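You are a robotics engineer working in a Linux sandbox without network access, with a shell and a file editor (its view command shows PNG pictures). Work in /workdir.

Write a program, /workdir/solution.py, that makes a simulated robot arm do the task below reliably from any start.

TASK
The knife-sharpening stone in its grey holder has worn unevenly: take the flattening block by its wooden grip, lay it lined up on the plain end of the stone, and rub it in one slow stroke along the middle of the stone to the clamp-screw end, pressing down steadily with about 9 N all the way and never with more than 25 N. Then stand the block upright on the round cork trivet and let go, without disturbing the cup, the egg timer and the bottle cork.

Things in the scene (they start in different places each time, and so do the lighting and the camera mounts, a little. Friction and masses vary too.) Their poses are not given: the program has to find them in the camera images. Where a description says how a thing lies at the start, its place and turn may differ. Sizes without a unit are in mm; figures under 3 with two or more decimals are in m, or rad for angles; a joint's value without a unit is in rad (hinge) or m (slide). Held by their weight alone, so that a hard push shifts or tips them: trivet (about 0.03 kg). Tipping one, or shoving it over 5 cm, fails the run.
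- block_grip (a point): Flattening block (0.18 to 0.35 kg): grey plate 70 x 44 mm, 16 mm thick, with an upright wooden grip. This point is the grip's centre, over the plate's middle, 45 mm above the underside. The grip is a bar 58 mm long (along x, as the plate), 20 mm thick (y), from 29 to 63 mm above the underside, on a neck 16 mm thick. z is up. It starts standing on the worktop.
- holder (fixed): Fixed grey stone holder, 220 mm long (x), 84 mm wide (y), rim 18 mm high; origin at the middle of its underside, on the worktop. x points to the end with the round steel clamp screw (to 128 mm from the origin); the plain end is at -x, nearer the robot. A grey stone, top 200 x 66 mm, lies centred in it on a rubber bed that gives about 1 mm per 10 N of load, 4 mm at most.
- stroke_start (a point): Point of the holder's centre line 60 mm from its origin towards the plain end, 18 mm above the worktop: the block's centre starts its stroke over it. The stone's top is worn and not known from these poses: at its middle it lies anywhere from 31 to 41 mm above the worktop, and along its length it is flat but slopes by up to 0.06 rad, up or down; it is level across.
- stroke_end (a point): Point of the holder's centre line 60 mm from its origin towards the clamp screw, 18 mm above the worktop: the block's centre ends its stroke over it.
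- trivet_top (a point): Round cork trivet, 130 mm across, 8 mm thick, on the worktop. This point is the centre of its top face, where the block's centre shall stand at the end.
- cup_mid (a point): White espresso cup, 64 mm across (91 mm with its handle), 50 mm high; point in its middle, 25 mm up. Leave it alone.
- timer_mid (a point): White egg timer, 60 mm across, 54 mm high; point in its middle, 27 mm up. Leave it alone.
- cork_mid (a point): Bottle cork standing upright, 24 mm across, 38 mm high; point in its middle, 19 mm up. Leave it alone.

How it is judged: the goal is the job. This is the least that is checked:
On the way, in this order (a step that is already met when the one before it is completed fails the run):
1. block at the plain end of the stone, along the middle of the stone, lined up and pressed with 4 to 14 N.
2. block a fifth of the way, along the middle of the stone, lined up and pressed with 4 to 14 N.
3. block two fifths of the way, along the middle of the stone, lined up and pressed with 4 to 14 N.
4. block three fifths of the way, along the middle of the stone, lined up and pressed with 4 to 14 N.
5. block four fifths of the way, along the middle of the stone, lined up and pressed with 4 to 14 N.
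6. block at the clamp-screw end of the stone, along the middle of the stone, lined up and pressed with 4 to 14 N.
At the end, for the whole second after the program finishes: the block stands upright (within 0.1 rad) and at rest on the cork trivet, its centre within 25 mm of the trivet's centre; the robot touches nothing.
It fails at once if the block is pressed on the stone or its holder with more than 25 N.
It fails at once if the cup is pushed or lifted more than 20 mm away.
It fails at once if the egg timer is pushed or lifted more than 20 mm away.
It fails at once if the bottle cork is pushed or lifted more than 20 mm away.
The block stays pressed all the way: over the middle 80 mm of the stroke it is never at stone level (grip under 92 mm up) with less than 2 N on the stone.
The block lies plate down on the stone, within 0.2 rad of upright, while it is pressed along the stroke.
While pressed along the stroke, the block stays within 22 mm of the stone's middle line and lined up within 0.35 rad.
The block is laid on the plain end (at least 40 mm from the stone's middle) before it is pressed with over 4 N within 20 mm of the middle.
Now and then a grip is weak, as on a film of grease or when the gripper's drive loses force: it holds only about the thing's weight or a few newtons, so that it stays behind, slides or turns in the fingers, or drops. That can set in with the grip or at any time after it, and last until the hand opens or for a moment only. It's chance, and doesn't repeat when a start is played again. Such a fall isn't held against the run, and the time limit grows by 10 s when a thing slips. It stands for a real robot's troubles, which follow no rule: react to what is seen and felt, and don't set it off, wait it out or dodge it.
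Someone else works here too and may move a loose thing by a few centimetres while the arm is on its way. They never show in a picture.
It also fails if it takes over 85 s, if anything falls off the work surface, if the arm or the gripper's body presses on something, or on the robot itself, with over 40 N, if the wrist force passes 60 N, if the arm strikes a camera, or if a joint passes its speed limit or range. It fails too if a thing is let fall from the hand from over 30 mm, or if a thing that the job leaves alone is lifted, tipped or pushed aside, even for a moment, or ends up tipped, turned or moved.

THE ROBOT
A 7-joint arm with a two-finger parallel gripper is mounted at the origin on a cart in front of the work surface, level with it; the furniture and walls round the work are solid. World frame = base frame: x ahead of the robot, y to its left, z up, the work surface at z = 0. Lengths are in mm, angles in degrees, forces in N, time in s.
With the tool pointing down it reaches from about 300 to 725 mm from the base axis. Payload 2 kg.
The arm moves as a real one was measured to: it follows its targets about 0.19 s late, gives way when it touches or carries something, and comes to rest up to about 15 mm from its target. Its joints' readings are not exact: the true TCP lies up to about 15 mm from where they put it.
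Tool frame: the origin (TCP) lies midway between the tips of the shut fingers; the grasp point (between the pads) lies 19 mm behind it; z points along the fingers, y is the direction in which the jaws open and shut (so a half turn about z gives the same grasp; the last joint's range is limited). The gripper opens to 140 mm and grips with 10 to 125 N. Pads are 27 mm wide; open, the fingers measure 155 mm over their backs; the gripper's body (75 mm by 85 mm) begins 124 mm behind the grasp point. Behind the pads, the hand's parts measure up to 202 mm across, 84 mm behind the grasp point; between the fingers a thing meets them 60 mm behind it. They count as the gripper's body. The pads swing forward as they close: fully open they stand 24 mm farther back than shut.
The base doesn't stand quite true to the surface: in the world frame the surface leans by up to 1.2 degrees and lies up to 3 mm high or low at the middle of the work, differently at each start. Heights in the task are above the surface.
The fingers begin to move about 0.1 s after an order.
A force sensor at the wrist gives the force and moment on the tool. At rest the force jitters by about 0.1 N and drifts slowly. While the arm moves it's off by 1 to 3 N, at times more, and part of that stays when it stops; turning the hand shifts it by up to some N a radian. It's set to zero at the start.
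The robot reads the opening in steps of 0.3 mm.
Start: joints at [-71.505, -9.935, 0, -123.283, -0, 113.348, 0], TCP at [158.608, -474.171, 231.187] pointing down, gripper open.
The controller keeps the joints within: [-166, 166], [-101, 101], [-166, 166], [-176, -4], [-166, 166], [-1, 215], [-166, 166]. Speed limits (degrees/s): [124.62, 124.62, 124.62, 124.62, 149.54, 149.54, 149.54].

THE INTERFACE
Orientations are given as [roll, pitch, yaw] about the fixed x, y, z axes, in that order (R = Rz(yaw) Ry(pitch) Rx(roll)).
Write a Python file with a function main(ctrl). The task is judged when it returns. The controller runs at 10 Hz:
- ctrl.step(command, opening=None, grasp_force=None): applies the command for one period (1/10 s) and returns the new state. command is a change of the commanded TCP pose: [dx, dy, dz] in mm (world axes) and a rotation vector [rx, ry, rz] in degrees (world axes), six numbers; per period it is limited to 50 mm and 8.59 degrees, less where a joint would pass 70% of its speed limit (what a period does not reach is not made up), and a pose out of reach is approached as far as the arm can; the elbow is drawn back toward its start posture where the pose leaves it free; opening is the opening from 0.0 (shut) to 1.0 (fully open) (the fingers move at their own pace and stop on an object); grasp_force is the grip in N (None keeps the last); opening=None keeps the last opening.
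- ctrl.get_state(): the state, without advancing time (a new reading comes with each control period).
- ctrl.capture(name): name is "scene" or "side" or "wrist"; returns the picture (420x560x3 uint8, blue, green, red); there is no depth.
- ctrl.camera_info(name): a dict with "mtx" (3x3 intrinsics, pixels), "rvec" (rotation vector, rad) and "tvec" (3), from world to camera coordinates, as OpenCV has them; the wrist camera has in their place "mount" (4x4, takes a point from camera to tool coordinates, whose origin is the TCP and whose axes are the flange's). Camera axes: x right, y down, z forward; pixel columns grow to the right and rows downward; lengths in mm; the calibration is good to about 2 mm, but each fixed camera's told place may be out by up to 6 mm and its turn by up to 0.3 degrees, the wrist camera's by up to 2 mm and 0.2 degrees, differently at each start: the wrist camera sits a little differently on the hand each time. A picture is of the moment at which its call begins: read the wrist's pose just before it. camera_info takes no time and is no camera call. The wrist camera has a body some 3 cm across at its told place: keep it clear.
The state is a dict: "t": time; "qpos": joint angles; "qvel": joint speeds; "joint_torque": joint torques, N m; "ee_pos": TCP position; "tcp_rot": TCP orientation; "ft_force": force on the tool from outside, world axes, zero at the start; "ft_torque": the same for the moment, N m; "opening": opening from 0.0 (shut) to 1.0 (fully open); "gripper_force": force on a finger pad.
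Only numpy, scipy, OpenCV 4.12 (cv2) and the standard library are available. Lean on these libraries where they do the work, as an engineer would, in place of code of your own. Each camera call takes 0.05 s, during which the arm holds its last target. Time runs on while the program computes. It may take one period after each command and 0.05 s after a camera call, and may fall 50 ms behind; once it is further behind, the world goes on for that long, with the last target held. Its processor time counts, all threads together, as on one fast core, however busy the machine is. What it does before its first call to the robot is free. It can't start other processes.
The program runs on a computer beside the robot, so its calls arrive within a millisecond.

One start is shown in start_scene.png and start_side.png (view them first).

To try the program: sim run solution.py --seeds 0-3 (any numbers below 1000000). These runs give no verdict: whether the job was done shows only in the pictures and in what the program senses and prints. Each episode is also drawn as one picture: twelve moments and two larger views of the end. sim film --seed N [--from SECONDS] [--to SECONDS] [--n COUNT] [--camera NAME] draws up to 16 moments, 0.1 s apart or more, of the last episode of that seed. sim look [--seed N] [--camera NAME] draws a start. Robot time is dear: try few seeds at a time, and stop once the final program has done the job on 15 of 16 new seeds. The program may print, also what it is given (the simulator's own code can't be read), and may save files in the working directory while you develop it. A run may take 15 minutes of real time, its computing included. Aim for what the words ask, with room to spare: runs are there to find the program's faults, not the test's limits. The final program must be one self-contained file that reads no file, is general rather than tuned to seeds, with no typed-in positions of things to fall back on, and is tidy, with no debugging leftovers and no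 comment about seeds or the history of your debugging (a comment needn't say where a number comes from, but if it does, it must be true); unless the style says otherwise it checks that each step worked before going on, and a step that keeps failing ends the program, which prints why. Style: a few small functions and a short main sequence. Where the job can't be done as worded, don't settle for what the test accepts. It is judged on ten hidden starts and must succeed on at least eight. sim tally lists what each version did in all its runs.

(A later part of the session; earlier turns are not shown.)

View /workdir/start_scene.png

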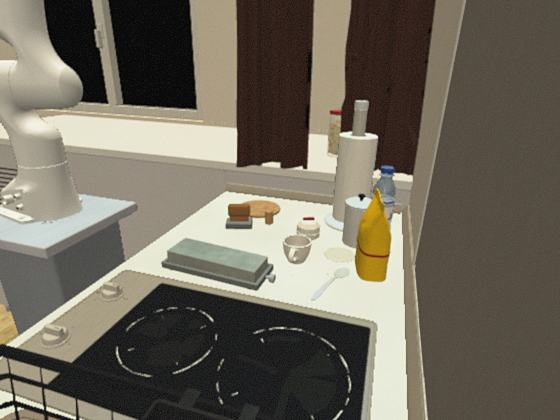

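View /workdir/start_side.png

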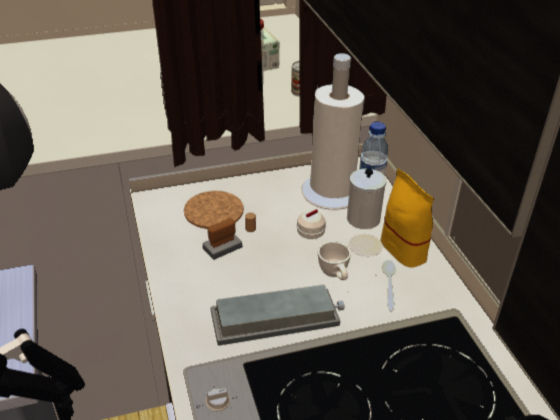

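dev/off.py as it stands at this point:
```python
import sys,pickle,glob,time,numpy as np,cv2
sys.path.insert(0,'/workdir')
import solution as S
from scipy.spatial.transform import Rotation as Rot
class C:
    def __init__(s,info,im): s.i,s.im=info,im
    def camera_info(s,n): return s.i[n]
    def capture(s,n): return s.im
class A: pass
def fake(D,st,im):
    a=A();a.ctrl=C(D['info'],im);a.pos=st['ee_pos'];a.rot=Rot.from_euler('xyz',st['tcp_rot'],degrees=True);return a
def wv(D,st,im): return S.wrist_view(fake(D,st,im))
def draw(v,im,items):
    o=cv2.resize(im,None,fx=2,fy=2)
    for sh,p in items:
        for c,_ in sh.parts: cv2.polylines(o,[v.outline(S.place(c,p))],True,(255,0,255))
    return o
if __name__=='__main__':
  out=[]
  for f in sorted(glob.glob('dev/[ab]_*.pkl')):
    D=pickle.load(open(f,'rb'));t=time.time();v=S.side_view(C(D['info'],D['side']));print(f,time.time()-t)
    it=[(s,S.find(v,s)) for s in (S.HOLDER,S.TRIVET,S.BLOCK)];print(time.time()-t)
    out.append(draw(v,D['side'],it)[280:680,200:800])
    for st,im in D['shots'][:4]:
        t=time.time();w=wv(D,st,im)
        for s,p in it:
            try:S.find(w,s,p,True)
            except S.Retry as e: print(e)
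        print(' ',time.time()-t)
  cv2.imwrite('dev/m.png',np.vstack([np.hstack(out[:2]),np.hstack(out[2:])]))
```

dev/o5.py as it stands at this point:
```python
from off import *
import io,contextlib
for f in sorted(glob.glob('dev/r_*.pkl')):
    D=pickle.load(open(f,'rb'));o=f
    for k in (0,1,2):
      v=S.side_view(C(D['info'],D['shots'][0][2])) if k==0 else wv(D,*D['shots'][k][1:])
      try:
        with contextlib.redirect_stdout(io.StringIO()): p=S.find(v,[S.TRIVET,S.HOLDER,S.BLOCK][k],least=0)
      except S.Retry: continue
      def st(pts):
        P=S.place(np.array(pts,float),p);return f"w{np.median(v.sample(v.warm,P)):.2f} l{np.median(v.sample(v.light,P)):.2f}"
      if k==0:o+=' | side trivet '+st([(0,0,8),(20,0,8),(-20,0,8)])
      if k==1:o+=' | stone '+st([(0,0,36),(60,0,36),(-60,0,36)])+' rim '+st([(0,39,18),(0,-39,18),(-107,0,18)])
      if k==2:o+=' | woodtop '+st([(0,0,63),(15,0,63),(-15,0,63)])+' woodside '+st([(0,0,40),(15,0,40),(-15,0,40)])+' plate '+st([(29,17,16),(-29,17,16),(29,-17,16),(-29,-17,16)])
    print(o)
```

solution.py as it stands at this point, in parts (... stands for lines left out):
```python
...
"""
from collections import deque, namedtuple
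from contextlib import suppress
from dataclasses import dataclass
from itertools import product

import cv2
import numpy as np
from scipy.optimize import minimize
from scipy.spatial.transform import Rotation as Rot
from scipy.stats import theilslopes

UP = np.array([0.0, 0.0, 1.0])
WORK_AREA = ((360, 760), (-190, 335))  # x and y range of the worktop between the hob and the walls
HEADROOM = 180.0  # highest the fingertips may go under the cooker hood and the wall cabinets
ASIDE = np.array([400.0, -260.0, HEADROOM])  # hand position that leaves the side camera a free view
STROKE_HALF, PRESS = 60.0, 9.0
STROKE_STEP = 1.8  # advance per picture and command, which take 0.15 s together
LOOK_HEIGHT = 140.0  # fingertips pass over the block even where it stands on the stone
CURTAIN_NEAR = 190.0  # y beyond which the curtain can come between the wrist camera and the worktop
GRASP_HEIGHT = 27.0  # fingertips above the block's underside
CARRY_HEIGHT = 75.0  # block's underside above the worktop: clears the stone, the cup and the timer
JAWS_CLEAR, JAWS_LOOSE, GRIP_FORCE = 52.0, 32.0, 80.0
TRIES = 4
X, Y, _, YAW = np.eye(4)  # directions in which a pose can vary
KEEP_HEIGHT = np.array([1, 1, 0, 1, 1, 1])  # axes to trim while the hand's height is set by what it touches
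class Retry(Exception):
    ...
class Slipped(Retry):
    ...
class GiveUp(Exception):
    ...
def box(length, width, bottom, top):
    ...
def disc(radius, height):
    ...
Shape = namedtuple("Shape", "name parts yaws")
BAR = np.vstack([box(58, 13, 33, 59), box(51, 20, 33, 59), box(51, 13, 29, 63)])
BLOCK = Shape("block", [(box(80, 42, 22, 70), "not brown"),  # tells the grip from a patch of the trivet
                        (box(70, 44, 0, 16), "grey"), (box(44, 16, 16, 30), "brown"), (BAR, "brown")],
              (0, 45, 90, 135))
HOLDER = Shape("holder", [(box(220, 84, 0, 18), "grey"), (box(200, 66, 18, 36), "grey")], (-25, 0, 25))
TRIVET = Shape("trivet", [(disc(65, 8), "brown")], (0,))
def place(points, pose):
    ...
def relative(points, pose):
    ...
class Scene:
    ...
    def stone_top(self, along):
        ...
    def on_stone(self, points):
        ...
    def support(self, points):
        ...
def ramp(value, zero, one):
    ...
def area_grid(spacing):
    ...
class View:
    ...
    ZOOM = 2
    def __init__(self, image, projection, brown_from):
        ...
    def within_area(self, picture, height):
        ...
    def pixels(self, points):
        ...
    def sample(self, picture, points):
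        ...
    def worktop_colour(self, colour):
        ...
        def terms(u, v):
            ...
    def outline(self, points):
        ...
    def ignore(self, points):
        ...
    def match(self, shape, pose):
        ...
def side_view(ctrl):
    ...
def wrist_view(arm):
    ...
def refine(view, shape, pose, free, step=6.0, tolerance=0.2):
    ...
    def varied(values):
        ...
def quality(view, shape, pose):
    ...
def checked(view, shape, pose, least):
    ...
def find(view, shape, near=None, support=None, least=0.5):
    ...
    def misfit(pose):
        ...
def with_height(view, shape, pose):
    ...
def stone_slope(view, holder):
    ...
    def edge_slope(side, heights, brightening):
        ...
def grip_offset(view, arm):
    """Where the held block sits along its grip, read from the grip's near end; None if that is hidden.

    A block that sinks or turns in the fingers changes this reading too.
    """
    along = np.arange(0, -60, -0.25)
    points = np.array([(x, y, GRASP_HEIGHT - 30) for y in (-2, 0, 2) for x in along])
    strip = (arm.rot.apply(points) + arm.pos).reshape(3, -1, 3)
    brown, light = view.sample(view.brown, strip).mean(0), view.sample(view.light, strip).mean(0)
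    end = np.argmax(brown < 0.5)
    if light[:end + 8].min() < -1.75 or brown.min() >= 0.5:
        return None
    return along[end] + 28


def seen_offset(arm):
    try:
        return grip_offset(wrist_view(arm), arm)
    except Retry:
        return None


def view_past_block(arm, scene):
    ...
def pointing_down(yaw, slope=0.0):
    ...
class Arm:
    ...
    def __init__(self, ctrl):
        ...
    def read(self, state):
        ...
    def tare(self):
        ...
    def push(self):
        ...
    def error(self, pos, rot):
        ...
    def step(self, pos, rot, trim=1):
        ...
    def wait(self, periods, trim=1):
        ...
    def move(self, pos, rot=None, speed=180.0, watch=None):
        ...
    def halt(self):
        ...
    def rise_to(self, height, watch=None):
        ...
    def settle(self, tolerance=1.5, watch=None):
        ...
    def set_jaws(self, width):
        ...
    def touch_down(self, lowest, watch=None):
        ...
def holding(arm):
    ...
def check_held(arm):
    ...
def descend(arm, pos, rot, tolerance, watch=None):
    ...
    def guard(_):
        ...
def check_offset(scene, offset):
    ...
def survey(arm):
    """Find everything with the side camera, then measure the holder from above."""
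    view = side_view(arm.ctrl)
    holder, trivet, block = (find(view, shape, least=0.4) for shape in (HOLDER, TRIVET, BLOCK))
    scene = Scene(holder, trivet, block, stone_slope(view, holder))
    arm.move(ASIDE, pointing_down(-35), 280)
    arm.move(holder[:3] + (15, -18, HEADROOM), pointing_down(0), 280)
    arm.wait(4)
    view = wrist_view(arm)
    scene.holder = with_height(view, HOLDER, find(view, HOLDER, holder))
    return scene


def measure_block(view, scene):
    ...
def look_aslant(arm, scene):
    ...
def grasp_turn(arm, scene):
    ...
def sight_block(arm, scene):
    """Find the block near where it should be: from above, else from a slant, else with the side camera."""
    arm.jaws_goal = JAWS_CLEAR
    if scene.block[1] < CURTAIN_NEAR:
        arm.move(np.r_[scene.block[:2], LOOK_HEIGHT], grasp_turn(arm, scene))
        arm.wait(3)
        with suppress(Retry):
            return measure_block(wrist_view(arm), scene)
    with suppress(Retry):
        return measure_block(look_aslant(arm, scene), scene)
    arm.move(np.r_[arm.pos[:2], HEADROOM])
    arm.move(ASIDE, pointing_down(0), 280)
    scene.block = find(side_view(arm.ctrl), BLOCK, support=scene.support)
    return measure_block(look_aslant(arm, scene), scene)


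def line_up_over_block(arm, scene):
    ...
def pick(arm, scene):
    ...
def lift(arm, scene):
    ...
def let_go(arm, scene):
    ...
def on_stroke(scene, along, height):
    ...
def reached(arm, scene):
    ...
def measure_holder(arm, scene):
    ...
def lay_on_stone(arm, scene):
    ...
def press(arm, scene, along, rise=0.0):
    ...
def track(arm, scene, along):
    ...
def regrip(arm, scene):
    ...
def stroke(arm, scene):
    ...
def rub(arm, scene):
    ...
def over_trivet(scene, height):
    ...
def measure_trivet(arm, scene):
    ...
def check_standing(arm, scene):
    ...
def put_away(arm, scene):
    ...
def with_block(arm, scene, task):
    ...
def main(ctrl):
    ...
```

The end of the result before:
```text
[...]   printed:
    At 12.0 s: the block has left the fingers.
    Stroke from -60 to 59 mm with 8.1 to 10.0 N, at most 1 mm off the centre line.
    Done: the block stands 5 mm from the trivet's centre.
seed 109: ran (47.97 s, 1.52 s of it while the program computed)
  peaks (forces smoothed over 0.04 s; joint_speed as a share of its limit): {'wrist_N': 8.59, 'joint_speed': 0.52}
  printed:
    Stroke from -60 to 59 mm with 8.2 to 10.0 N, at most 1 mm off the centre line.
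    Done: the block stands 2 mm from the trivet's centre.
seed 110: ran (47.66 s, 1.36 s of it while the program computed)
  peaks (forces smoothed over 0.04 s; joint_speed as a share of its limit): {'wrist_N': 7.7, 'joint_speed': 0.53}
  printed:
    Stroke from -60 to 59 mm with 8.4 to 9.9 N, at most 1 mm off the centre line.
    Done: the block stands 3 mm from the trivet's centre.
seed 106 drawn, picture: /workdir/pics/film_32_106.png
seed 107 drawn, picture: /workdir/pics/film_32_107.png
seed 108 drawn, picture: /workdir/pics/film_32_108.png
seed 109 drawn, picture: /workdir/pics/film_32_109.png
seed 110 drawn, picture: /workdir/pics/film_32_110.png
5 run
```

```bash
cd /workdir; sim film --seed 108 --from 9.8 --to 14 --n 16 --camera wrist; cp $(ls -t pics/part_*_108.png | head -1) dev/m.png; sim run solution.py --seeds 111-115
```

View /workdir/dev/m.png

```text
picture: /workdir/pics/part_2_108.png
seed 111: ran (60.46 s, 1.66 s of it while the program computed)
  peaks (forces smoothed over 0.04 s; joint_speed as a share of its limit): {'wrist_N': 4.7, 'joint_speed': 0.45}
  printed:
    At 14.0 s: the block has shifted in the fingers.
    At 30.7 s: the block has left the fingers.
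    At 41.0 s: the block has shifted in the fingers.
    At 57.5 s: the block has left the fingers.
    Stopped: 'rub' failed 4 times.
seed 112: ran (48.84 s, 1.59 s of it while the program computed)
  peaks (forces smoothed over 0.04 s; joint_speed as a share of its limit): {'wrist_N': 8.15, 'joint_speed': 0.52}
  printed:
    Stroke from -59 to 59 mm with 8.1 to 9.9 N, at most 1 mm off the centre line.
    Done: the block stands 3 mm from the trivet's centre.
seed 113: ran (61.15 s, 1.9 s of it while the program computed)
  peaks (forces smoothed over 0.04 s; joint_speed as a share of its limit): {'wrist_N': 8.65, 'joint_speed': 0.54}
  printed:
    At 13.5 s: the block has left the fingers.
    Stroke from -57 to 59 mm with 7.2 to 9.9 N, at most 1 mm off the centre line.
    Done: the block stands 4 mm from the trivet's centre.
seed 114: ran (49.2 s, 1.4 s of it while the program computed)
  peaks (forces smoothed over 0.04 s; joint_speed as a share of its limit): {'wrist_N': 8.97, 'joint_speed': 0.47}
  printed:
    Stroke from -57 to 59 mm with 8.2 to 10.5 N, at most 2 mm off the centre line.
    Done: the block stands 4 mm from the trivet's centre.
seed 115: ran (46.32 s, 1.27 s of it while the program computed)
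  peaks (forces smoothed over 0.04 s; joint_speed as a share of its limit): {'wrist_N': 8.01, 'joint_speed': 0.36}
  printed:
    Stroke from -59 to 59 mm with 8.2 to 9.7 N, at most 1 mm off the centre line.
    Done: the block stands 5 mm from the trivet's centre.
seed 111 drawn, picture: /workdir/pics/film_37_111.png
seed 112 drawn, picture: /workdir/pics/film_37_112.png
seed 113 drawn, picture: /workdir/pics/film_37_113.png
seed 114 drawn, picture: /workdir/pics/film_37_114.png
seed 115 drawn, picture: /workdir/pics/film_37_115.png
5 run
```

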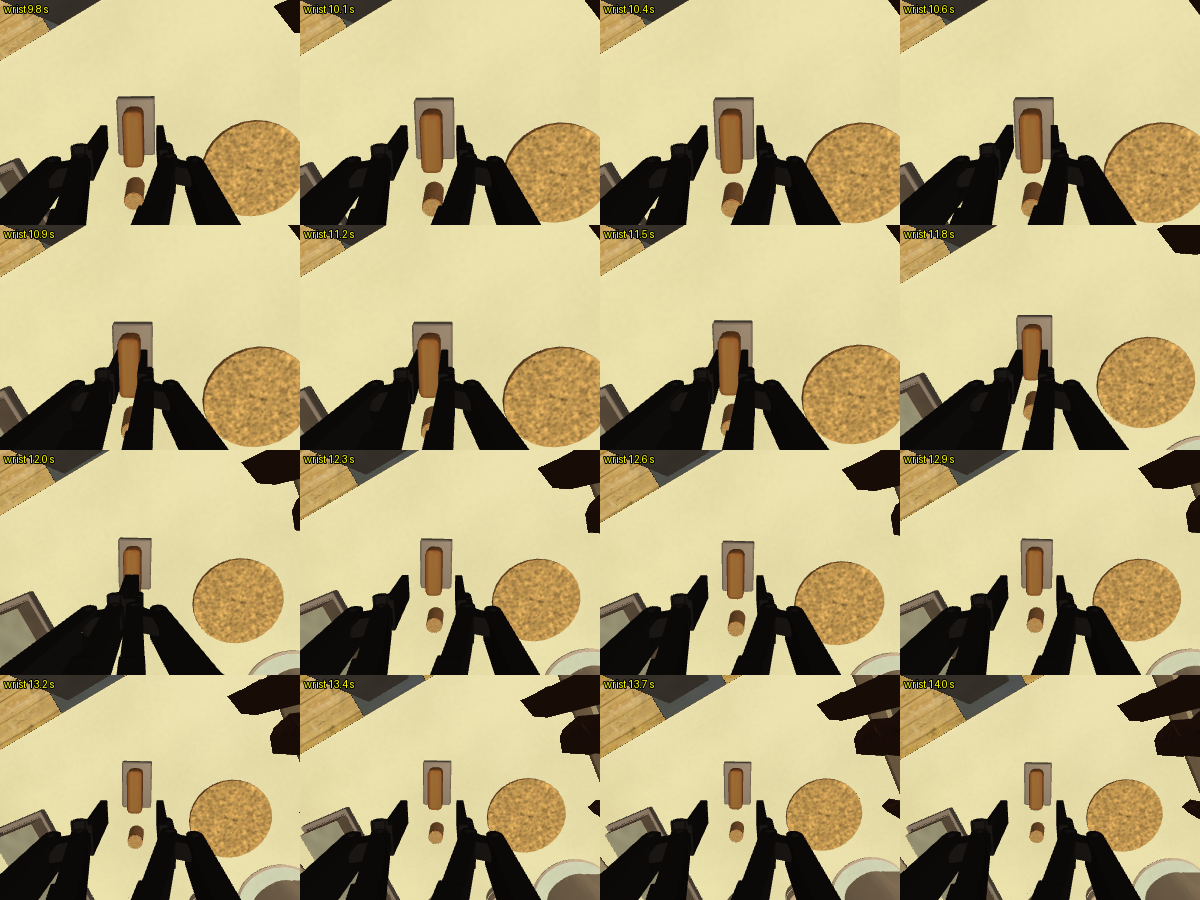

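```bash
cd /workdir; sim film --seed 111 --from 9 --to 33 --n 16 --camera wrist; cp $(ls -t pics/part_*_111.png | head -1) dev/m.png;  sim film --seed 111 --from 37 --to 60 --n 16 --camera wrist; cp $(ls -t pics/part_*_111.png | head -1) dev/m2.png
```

View /workdir/dev/m.png

View /workdir/dev/m2.png

```text
picture: /workdir/pics/part_3_111.png
picture: /workdir/pics/part_4_111.png
```

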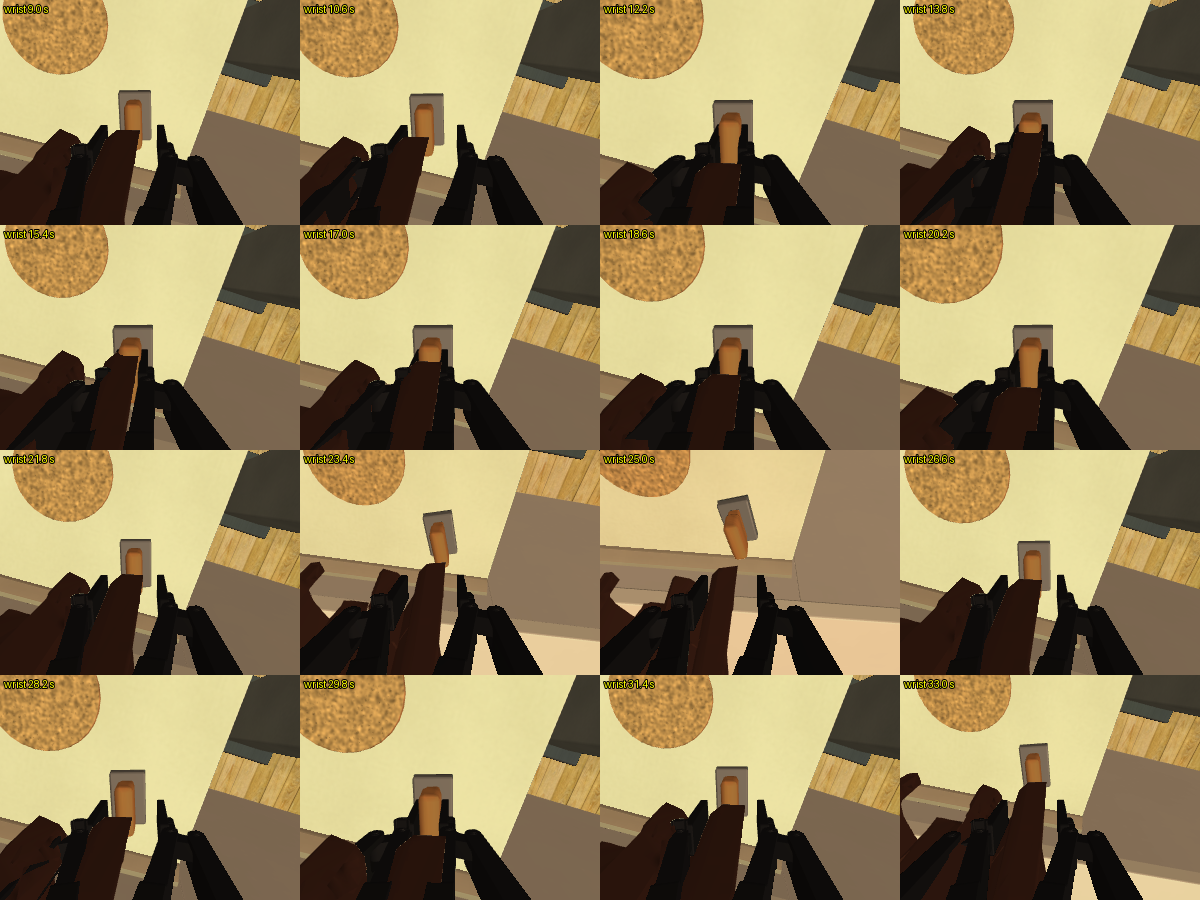

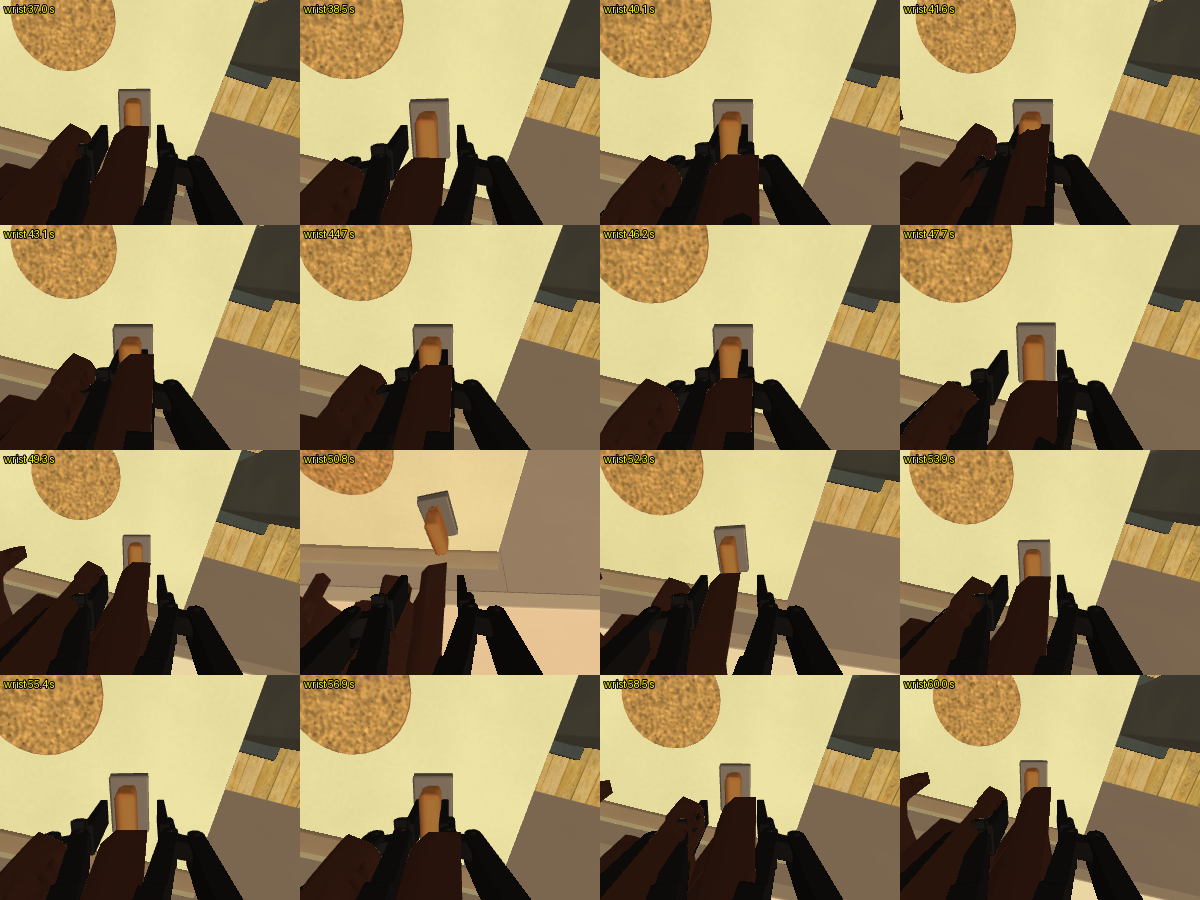

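```bash
cd /workdir; python3 - <<'E'
s=open('dev/sol_dev.py').read()
old=s[s.index("    end = np.argmax(brown < 0.5)"):s.index("def seen_offset")]
s=s.replace(old,'''    plate = (brown < 0.5) & (light > -1.1)
    wood = (brown >= 0.5) & (light > -1.25)  # the curtain is brown too, but darker
    ends = np.flatnonzero(sliding_window_view(plate, 10).all(1))
    if len(ends) == 0 or wood[:ends[0]][-80:].sum() < 16:
        return None
    return along[ends[0]] + 28


''')
s=s.replace("import numpy as np\n","import numpy as np\nfrom numpy.lib.stride_tricks import sliding_window_view\n")
s=s.replace("TRIES = 4","TRIES = 6")
open('dev/sol_dev.py','w').write(s)
open('solution.py','w').write(''.join(l for l in s.splitlines(True) if '# DEV' not in l))
E
cat dev/sol_dev.py dev/harness.txt > dev/run.py; sim run dev/run.py --seeds 111 | awk '/   T /{if(c++%15)next}{print}'
cat > dev/o7.py <<'E'
from off import *
for f in sorted(glob.glob('dev/r_*.pkl')):
    try: D=pickle.load(open(f,'rb'))
    except Exception: continue
    o=[];top=[];pl=[]
    for n,st,im in D['shots']:
        if n=='wrist' and st['opening']<.16:
            a=fake(D,st,im);x=S.seen_offset(a);o.append(x)
            if x is not None:
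                w=wv(D,st,im);top.append(w.sample(w.light,a.rot.apply([[x-12,0,-3],[x-31,0,-3]])+a.pos))
    print(f,o,np.min(top,0).round(2),np.max(top,0).round(2))
E
python3 dev/o7.py; sim tally
```

```text
seed 111: ran (48.62 s, 1.37 s of it while the program computed)
  peaks (forces smoothed over 0.04 s; joint_speed as a share of its limit): {'wrist_N': 6.92, 'joint_speed': 0.45}
  printed:
    key 58655
       fit holder [506.2, -0.0, 0.0, 5.0] 0.94
       fit trivet [591.0, 179.3, 0.0, 0.0] 0.88
       fit block [461.5, 268.7, 0.0, 105.7] 0.82
       slope -0.049
       fit holder [506.7, -18.7, 0.0, 3.9] 1.01
       height holder [507.2, -18.7, 7.1, 3.8]
       fit block [458.3, 260.0, 0.0, 104.8] 0.9
       height block [458.3, 260.0, 0.0, 104.8]
       fit block [464.6, 261.7, 0.0, 105.4] 0.64
       grasp 12.6 [-1.5 -0.9 -0.8 -0.1  0.4  0.3] 18.0
       offset 2.25 None
       offset 2.25 2.25
       offset 1.75 2.25
       fit holder [508.4, -16.9, 7.1, 4.0] 0.44
       offset 1.75 2.25
       fit holder [508.2, -16.3, 7.1, 4.0] 0.42
       touch 21.6 -4.7
       T 21.6 -58 [-58.6  -0.9  61.3] 4.2 1.75 3.8
       T 23.9 -44 [-45.3   0.4  59.7] 4.1 1.75 9.9
       T 26.1 -17 [-20.8  -0.3  59. ] 4.1 1.75 8.8
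       T 28.4 10 [ 6.1 -0.1 57.4] 4.3 1.75 8.6
       T 30.6 37 [33.2 -0.2 55.8] 4.3 1.75 8.8
    Stroke from -58 to 59 mm with 8.4 to 10.2 N, at most 1 mm off the centre line.
       offset 1.75 1.75
       offset 1.75 1.75
       fit trivet [593.8, 167.2, 0.0, 0.0] 0.57
       offset 2.0 1.75
       fit trivet [593.8, 167.5, 0.0, 0.0] 0.47
       offset 2.0 1.75
       fit trivet [593.4, 169.0, 0.0, 0.0] 0.46
       offset 2.0 1.75
       down 42.5 10.1
       fit block [587.7, 166.8, 8.0, 80.0] 0.8
       fit trivet [585.2, 167.9, 0.0, 0.0] 0.61
    Done: the block stands 3 mm from the trivet's centre.
seed 111 drawn, picture: /workdir/pics/film_38_111.png
1 run
dev/r_57038.pkl [np.float64(-3.25), np.float64(-3.25), np.float64(-3.5), np.float64(-3.5), np.float64(-3.5), np.float64(-3.5), np.float64(-3.5), np.float64(-3.5), np.float64(-3.25), np.float64(-3.5), np.float64(-3.25), np.float64(-3.5), np.float64(-3.5), np.float64(-2.25), np.float64(-2.25), np.float64(-2.75), np.float64(-2.75), np.float64(-2.75), np.float64(-2.75), np.float64(-2.75), np.float64(-2.75), np.float64(-2.5), np.float64(-2.25), np.float64(-2.25), np.float64(-2.25)] [-0.61 -0.43] [-0.58 -0.39]
dev/r_57681.pkl [np.float64(0.75), np.float64(0.5), np.float64(0.0), np.float64(0.0), np.float64(0.0), np.float64(0.0), np.float64(0.0), np.float64(0.0), np.float64(0.0), np.float64(0.0), np.float64(0.0), np.float64(0.0), np.float64(0.0), np.float64(1.0), np.float64(1.0), np.float64(1.25), np.float64(1.0), np.float64(1.0), np.float64(1.0), np.float64(1.0), np.float64(1.0), np.float64(1.0), np.float64(1.0), np.float64(1.0), np.float64(1.0), np.float64(1.0)] [-0.65 -0.42] [-0.62 -0.36]
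dev/r_57762.pkl [np.float64(4.0), np.float64(4.0), np.float64(3.75), np.float64(4.0), np.float64(4.0), np.float64(4.0), np.float64(4.0), np.float64(4.0), np.float64(4.0)] [-0.78 -0.32] [-0.75 -0.31]
dev/r_58655.pkl [np.float64(2.25), np.float64(2.25), np.float64(1.75), np.float64(1.75), np.float64(1.75), np.float64(1.75), np.float64(1.75), np.float64(1.75), np.float64(1.75), np.float64(1.75), np.float64(1.75), np.float64(1.75), np.float64(1.75), np.float64(1.75), np.float64(1.75), np.float64(1.75), np.float64(1.75), np.float64(1.75), np.float64(1.75), np.float64(1.75), np.float64(1.75), np.float64(2.0), np.float64(2.0), np.float64(2.0)] [-0.59 -0.59] [-0.57 -0.54]
dev/r_59258.pkl [None, None, np.float64(8.75), np.float64(9.0), np.float64(8.75), np.float64(9.0), np.float64(9.0), np.float64(9.0), np.float64(9.0)] [-0.6  -0.26] [-0.58 -0.2 ]
versions 1-1: 1 runs
version 2, dev/p1.py: 3 runs, on seeds 1-3; peak wrist force 1 N, highest fall 0 mm, largest shift of a thing to be left alone 0 mm
version 3, dev/p2.py: 1 runs, on seeds 4; peak wrist force 6 N, highest fall 0 mm, largest shift of a thing to be left alone 0 mm
version 4, dev/run.py: 2 runs, on seeds 7-8; peak wrist force 10 N, highest fall 0 mm, largest shift of a thing to be left alone 0 mm
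version 5, dev/run.py: 3 runs, on seeds 9-11; peak wrist force 8 N, highest fall 0 mm, largest shift of a thing to be left alone 0 mm
version 6, dev/p3.py: 1 runs, on seeds 11; peak wrist force 1 N, highest fall 0 mm, largest shift of a thing to be left alone 0 mm
version 7, dev/run.py: 6 runs, on seeds 11-16; peak wrist force 10 N, highest fall 1 mm, largest shift of a thing to be left alone 0 mm
version 8, dev/run.py: 1 runs, on seeds 17; peak wrist force 8 N, highest fall 0 mm, largest shift of a thing to be left alone 0 mm
version 9, dev/run.py: 1 runs, on seeds 18; peak wrist force 10 N, highest fall 0 mm, largest shift of a thing to be left alone 0 mm
version 10, dev/run.py: 1 runs, on seeds 18; peak wrist force 10 N, highest fall 0 mm, largest shift of a thing to be left alone 0 mm
version 11, dev/run.py: 1 runs, on seeds 19; peak wrist force 10 N, highest fall 0 mm, largest shift of a thing to be left alone 0 mm
version 12, solution.py: 16 runs, on seeds 100-115; peak wrist force 11 N, highest fall 0 mm, largest shift of a thing to be left alone 0 mm
version 13, dev/run.py: 1 runs, on seeds 111; peak wrist force 7 N, highest fall 0 mm, largest shift of a thing to be left alone 0 mm
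The program as it stands hasn't run.
```

```bash
cd /workdir; grep -c DEV solution.py; sim run solution.py --seeds 200-207 | grep -v drawn
```

```text
0
seed 200: ran (49.36 s, 1.56 s of it while the program computed)
  peaks (forces smoothed over 0.04 s; joint_speed as a share of its limit): {'wrist_N': 8.36, 'joint_speed': 0.53}
  printed:
    Stroke from -56 to 59 mm with 7.5 to 9.8 N, at most 1 mm off the centre line.
    Done: the block stands 4 mm from the trivet's centre.
seed 201: ran (47.01 s, 1.61 s of it while the program computed)
  peaks (forces smoothed over 0.04 s; joint_speed as a share of its limit): {'wrist_N': 8.37, 'joint_speed': 0.48}
  printed:
    Stroke from -60 to 59 mm with 7.8 to 10.1 N, at most 1 mm off the centre line.
    Done: the block stands 3 mm from the trivet's centre.
seed 202: ran (47.83 s, 1.43 s of it while the program computed)
  peaks (forces smoothed over 0.04 s; joint_speed as a share of its limit): {'wrist_N': 7.7, 'joint_speed': 0.48}
  printed:
    Stroke from -59 to 59 mm with 8.2 to 9.7 N, at most 1 mm off the centre line.
    Done: the block stands 3 mm from the trivet's centre.
seed 203: ran (49.33 s, 1.28 s of it while the program computed)
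  peaks (forces smoothed over 0.04 s; joint_speed as a share of its limit): {'wrist_N': 7.35, 'joint_speed': 0.55}; upsets: ['block was moved 23 mm at 5.5 s']
  printed:
    Stroke from -60 to 59 mm with 8.1 to 9.5 N, at most 2 mm off the centre line.
    Done: the block stands 3 mm from the trivet's centre.
seed 204: ran (50.75 s, 1.35 s of it while the program computed)
  peaks (forces smoothed over 0.04 s; joint_speed as a share of its limit): {'wrist_N': 6.9, 'joint_speed': 0.51}
  printed:
    Stroke from -60 to 59 mm with 8.3 to 9.8 N, at most 1 mm off the centre line.
    Done: the block stands 3 mm from the trivet's centre.
seed 205: ran (50.98 s, 2.23 s of it while the program computed)
  peaks (forces smoothed over 0.04 s; joint_speed as a share of its limit): {'wrist_N': 6.56, 'joint_speed': 0.65}; upsets: ['block was moved 21 mm at 5.8 s']
  printed:
    Stroke from -58 to 59 mm with 8.1 to 10.1 N, at most 1 mm off the centre line.
    Done: the block stands 4 mm from the trivet's centre.
seed 206: ran (51.23 s, 1.52 s of it while the program computed)
  peaks (forces smoothed over 0.04 s; joint_speed as a share of its limit): {'wrist_N': 7.62, 'joint_speed': 0.59}; upsets: ['block was moved 22 mm at 5.9 s']
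  printed:
    Stroke from -57 to 59 mm with 7.8 to 9.9 N, at most 1 mm off the centre line.
    Done: the block stands 2 mm from the trivet's centre.
seed 207: ran (47.75 s, 1.5 s of it while the program computed)
  peaks (forces smoothed over 0.04 s; joint_speed as a share of its limit): {'wrist_N': 8.97, 'joint_speed': 0.46}; upsets: ['block was moved 16 mm at 3.3 s']
  printed:
    Stroke from -59 to 59 mm with 8.2 to 10.8 N, at most 1 mm off the centre line.
    Done: the block stands 4 mm from the trivet's centre.
8 run
```

```bash
cd /workdir; sim tally | tail -4; ls -t pics | head -12; grep -c DEV solution.py; grep -n "TRIES =\|sliding_window" solution.py
```

```text
version 11, dev/run.py: 1 runs, on seeds 19; peak wrist force 10 N, highest fall 0 mm, largest shift of a thing to be left alone 0 mm
version 12, solution.py: 16 runs, on seeds 100-115; peak wrist force 11 N, highest fall 0 mm, largest shift of a thing to be left alone 0 mm
version 13, dev/run.py: 1 runs, on seeds 111; peak wrist force 7 N, highest fall 0 mm, largest shift of a thing to be left alone 0 mm
version 14, solution.py as it stands: 8 runs, on seeds 200-207; peak wrist force 9 N, highest fall 0 mm, largest shift of a thing to be left alone 0 mm
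film_46_207.png
film_46_206.png
film_46_205.png
film_46_204.png
film_46_203.png
film_46_202.png
film_46_201.png
film_46_200.png
film_38_111.png
part_4_111.png
part_3_111.png
film_37_115.png
0
14:from numpy.lib.stride_tricks import sliding_window_view
30:TRIES = 6
281:    ends = np.flatnonzero(sliding_window_view(plate, 10).all(1))
```

```bash
cd /workdir; sim run solution.py --seeds 208-215 | grep -v drawn; sim tally | tail -1
```

```text
seed 208: ran (47.94 s, 1.49 s of it while the program computed)
  peaks (forces smoothed over 0.04 s; joint_speed as a share of its limit): {'wrist_N': 7.57, 'joint_speed': 0.47}
  printed:
    Stroke from -58 to 59 mm with 8.4 to 10.5 N, at most 1 mm off the centre line.
    Done: the block stands 4 mm from the trivet's centre.
seed 209: ran (50.0 s, 1.65 s of it while the program computed)
  peaks (forces smoothed over 0.04 s; joint_speed as a share of its limit): {'wrist_N': 7.05, 'joint_speed': 0.52}
  printed:
    Stroke from -56 to 59 mm with 7.4 to 9.7 N, at most 0 mm off the centre line.
    Done: the block stands 4 mm from the trivet's centre.
seed 210: ran (47.02 s, 1.37 s of it while the program computed)
  peaks (forces smoothed over 0.04 s; joint_speed as a share of its limit): {'wrist_N': 7.35, 'joint_speed': 0.55}; upsets: ['block was moved 23 mm at 5.1 s']
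  printed:
    Stroke from -58 to 59 mm with 7.3 to 9.7 N, at most 2 mm off the centre line.
    Done: the block stands 2 mm from the trivet's centre.
seed 211: ran (48.18 s, 1.48 s of it while the program computed)
  peaks (forces smoothed over 0.04 s; joint_speed as a share of its limit): {'wrist_N': 8.67, 'joint_speed': 0.54}; upsets: ['block was moved 22 mm at 5.0 s']
  printed:
    Stroke from -60 to 59 mm with 7.9 to 10.2 N, at most 1 mm off the centre line.
    Done: the block stands 3 mm from the trivet's centre.
seed 212: ran (46.79 s, 1.69 s of it while the program computed)
  peaks (forces smoothed over 0.04 s; joint_speed as a share of its limit): {'wrist_N': 9.28, 'joint_speed': 0.47}
  printed:
    Stroke from -60 to 59 mm with 7.9 to 10.6 N, at most 1 mm off the centre line.
    Done: the block stands 4 mm from the trivet's centre.
seed 213: stopped at 3.32 s: the arm or the gripper's body pressed on something with over 40 N (arm wrist2 on hood_cabinet_c9) (3.32 s, 0.73 s of it while the program computed)
  peaks (forces smoothed over 0.04 s; joint_speed as a share of its limit): {'wrist_N': 5.31, 'joint_speed': 0.38}
seed 214: ran (46.95 s, 1.45 s of it while the program computed)
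  peaks (forces smoothed over 0.04 s; joint_speed as a share of its limit): {'wrist_N': 8.78, 'joint_speed': 0.46}; upsets: ['block was moved 24 mm at 4.5 s']
  printed:
    Stroke from -58 to 59 mm with 8.1 to 10.2 N, at most 2 mm off the centre line.
    Done: the block stands 4 mm from the trivet's centre.
seed 215: ran (50.96 s, 1.76 s of it while the program computed)
  peaks (forces smoothed over 0.04 s; joint_speed as a share of its limit): {'wrist_N': 8.77, 'joint_speed': 0.62}; upsets: ['block was moved 25 mm at 5.3 s']
  printed:
    No view of the block from above; going by the last one.
    Stroke from -60 to 59 mm with 8.3 to 10.3 N, at most 1 mm off the centre line.
    Done: the block stands 3 mm from the trivet's centre.
8 run
version 14, solution.py as it stands: 16 runs, on seeds 200-215; peak wrist force 9 N, highest fall 0 mm, largest shift of a thing to be left alone 0 mm
```

```bash
cd /workdir; sim film --seed 213 --from 0 --to 3.3 --n 12 --camera side; cp $(ls -t pics/part_*_213.png | head -1) dev/m.png; sim look --seed 213 --camera side; cp $(ls -t pics/look_*.png | head -1) dev/m2.png
python3 - <<'E'
import cv2,numpy as np,glob
I=[cv2.resize(cv2.imread(glob.glob(f'pics/film_*_{s}.png')[0])[675:,600:][130:400,100:500],(400,270)) for s in range(200,216)]
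cv2.imwrite('dev/m3.png',np.vstack([np.hstack(I[i:i+4]) for i in range(0,16,4)]))
E
```

View /workdir/dev/m.png

View /workdir/dev/m3.png

```text
picture: /workdir/pics/part_5_213.png
picture: /workdir/pics/look_21.png
```

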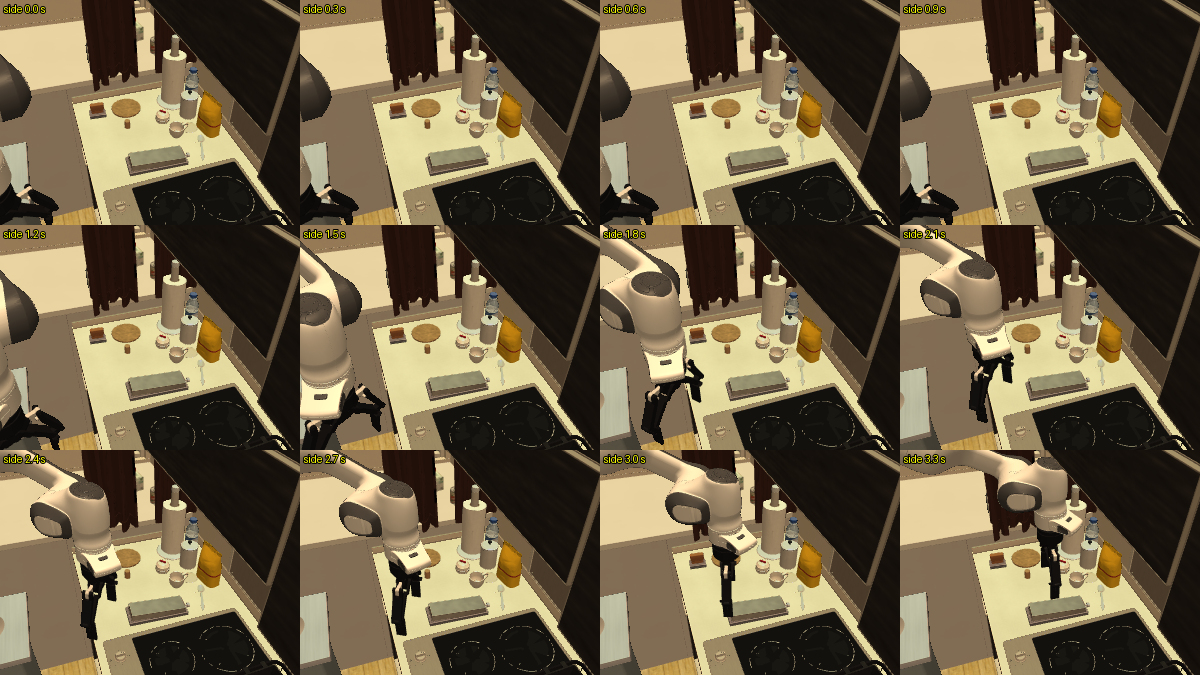

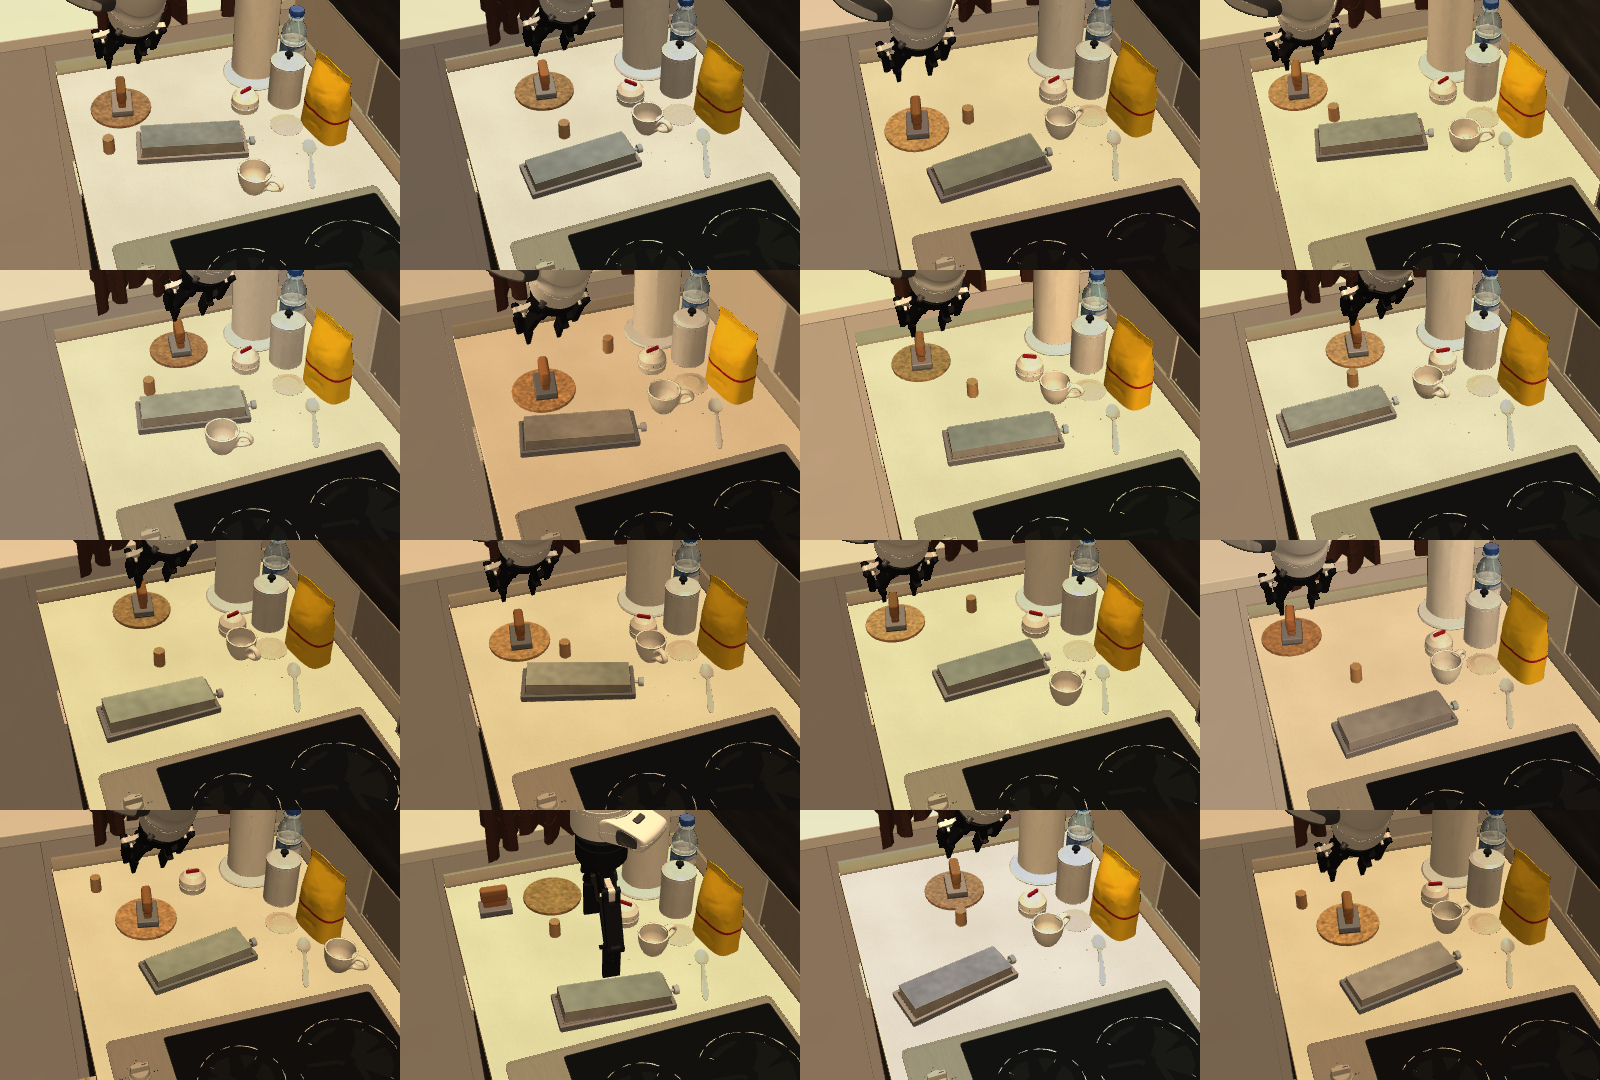

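```bash
cd /workdir; python3 - <<'E'
for f in ('solution.py','dev/sol_dev.py'):
    s=open(f).read()
    for a,b in [("HEADROOM = 180.0  # highest the fingertips may go under the cooker hood and the wall cabinets\n",""),
     ("ASIDE = np.array([400.0, -260.0, HEADROOM])  # hand position that leaves the side camera a free view","ASIDE = np.array([280.0, -350.0, 180.0])  # hand position off the worktop, out of the side camera's way"),
     ("LOOK_HEIGHT = 140.0  # fingertips pass over the block even where it stands on the stone","LOOK_HEIGHT = 140.0  # fingertips: above a block on the stone, yet with the wrist below the cooker hood"),
     ("(15, -18, HEADROOM)","(15, -18, LOOK_HEIGHT)"),("pointing_down(-35), 280","pointing_down(-50), 280"),
     ("    arm.move(np.r_[arm.pos[:2], HEADROOM])\n","")]:
        assert a in s,a; s=s.replace(a,b)
    open(f,'w').write(s)
E
grep -n HEADROOM solution.py; cat dev/sol_dev.py dev/harness.txt > dev/run.py; sim run dev/run.py --seeds 213 | grep -v "   T \|offset"
```

```text
seed 213: ran (54.76 s, 2.31 s of it while the program computed)
  peaks (forces smoothed over 0.04 s; joint_speed as a share of its limit): {'wrist_N': 7.93, 'joint_speed': 0.62}
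  printed:
    key 58157
       fit holder [601.1, -112.9, 0.0, -3.7] 0.97
       fit trivet [579.0, 233.8, 0.0, 0.0] 0.82
       fit block [448.7, 225.2, 0.0, -4.4] 0.83
       slope -0.052
       fit holder [611.3, -122.4, 0.0, -5.5] 1.01
       height holder [611.1, -122.5, 4.9, -5.5]
       fit block [454.5, 227.5, 0.0, -6.4] 0.93
       height block [454.5, 227.2, 0.4, -6.4]
       fit block [464.4, 226.8, 0.0, -6.8] 0.89
       height block [465.1, 226.6, -3.0, -6.2]
       fit block [464.4, 227.3, 0.0, -6.0] 0.9
       height block [465.3, 226.9, -3.9, -6.1]
       grasp 16.4 [-0.4 -1.  -0.7 -0.2  0.1  0. ] 18.0
       fit holder [610.6, -122.3, 4.9, -5.3] 0.35
       fit holder [610.6, -122.0, 4.9, -5.3] 0.32
       touch 25.7 -4.1
    Stroke from -61 to 59 mm with 8.2 to 10.1 N, at most 1 mm off the centre line.
       fit trivet [594.1, 232.7, 0.0, 0.0] 0.44
       fit trivet [593.4, 232.8, 0.0, 0.0] 0.5
       fit trivet [592.8, 234.5, 0.0, 0.0] 0.48
       down 48.2 8.5
       fit block [587.5, 233.6, 8.0, 80.0] 0.79
       fit trivet [584.7, 233.4, 0.0, 0.0] 0.64
    Done: the block stands 3 mm from the trivet's centre.
seed 213 drawn, picture: /workdir/pics/film_55_213.png
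1 run
```

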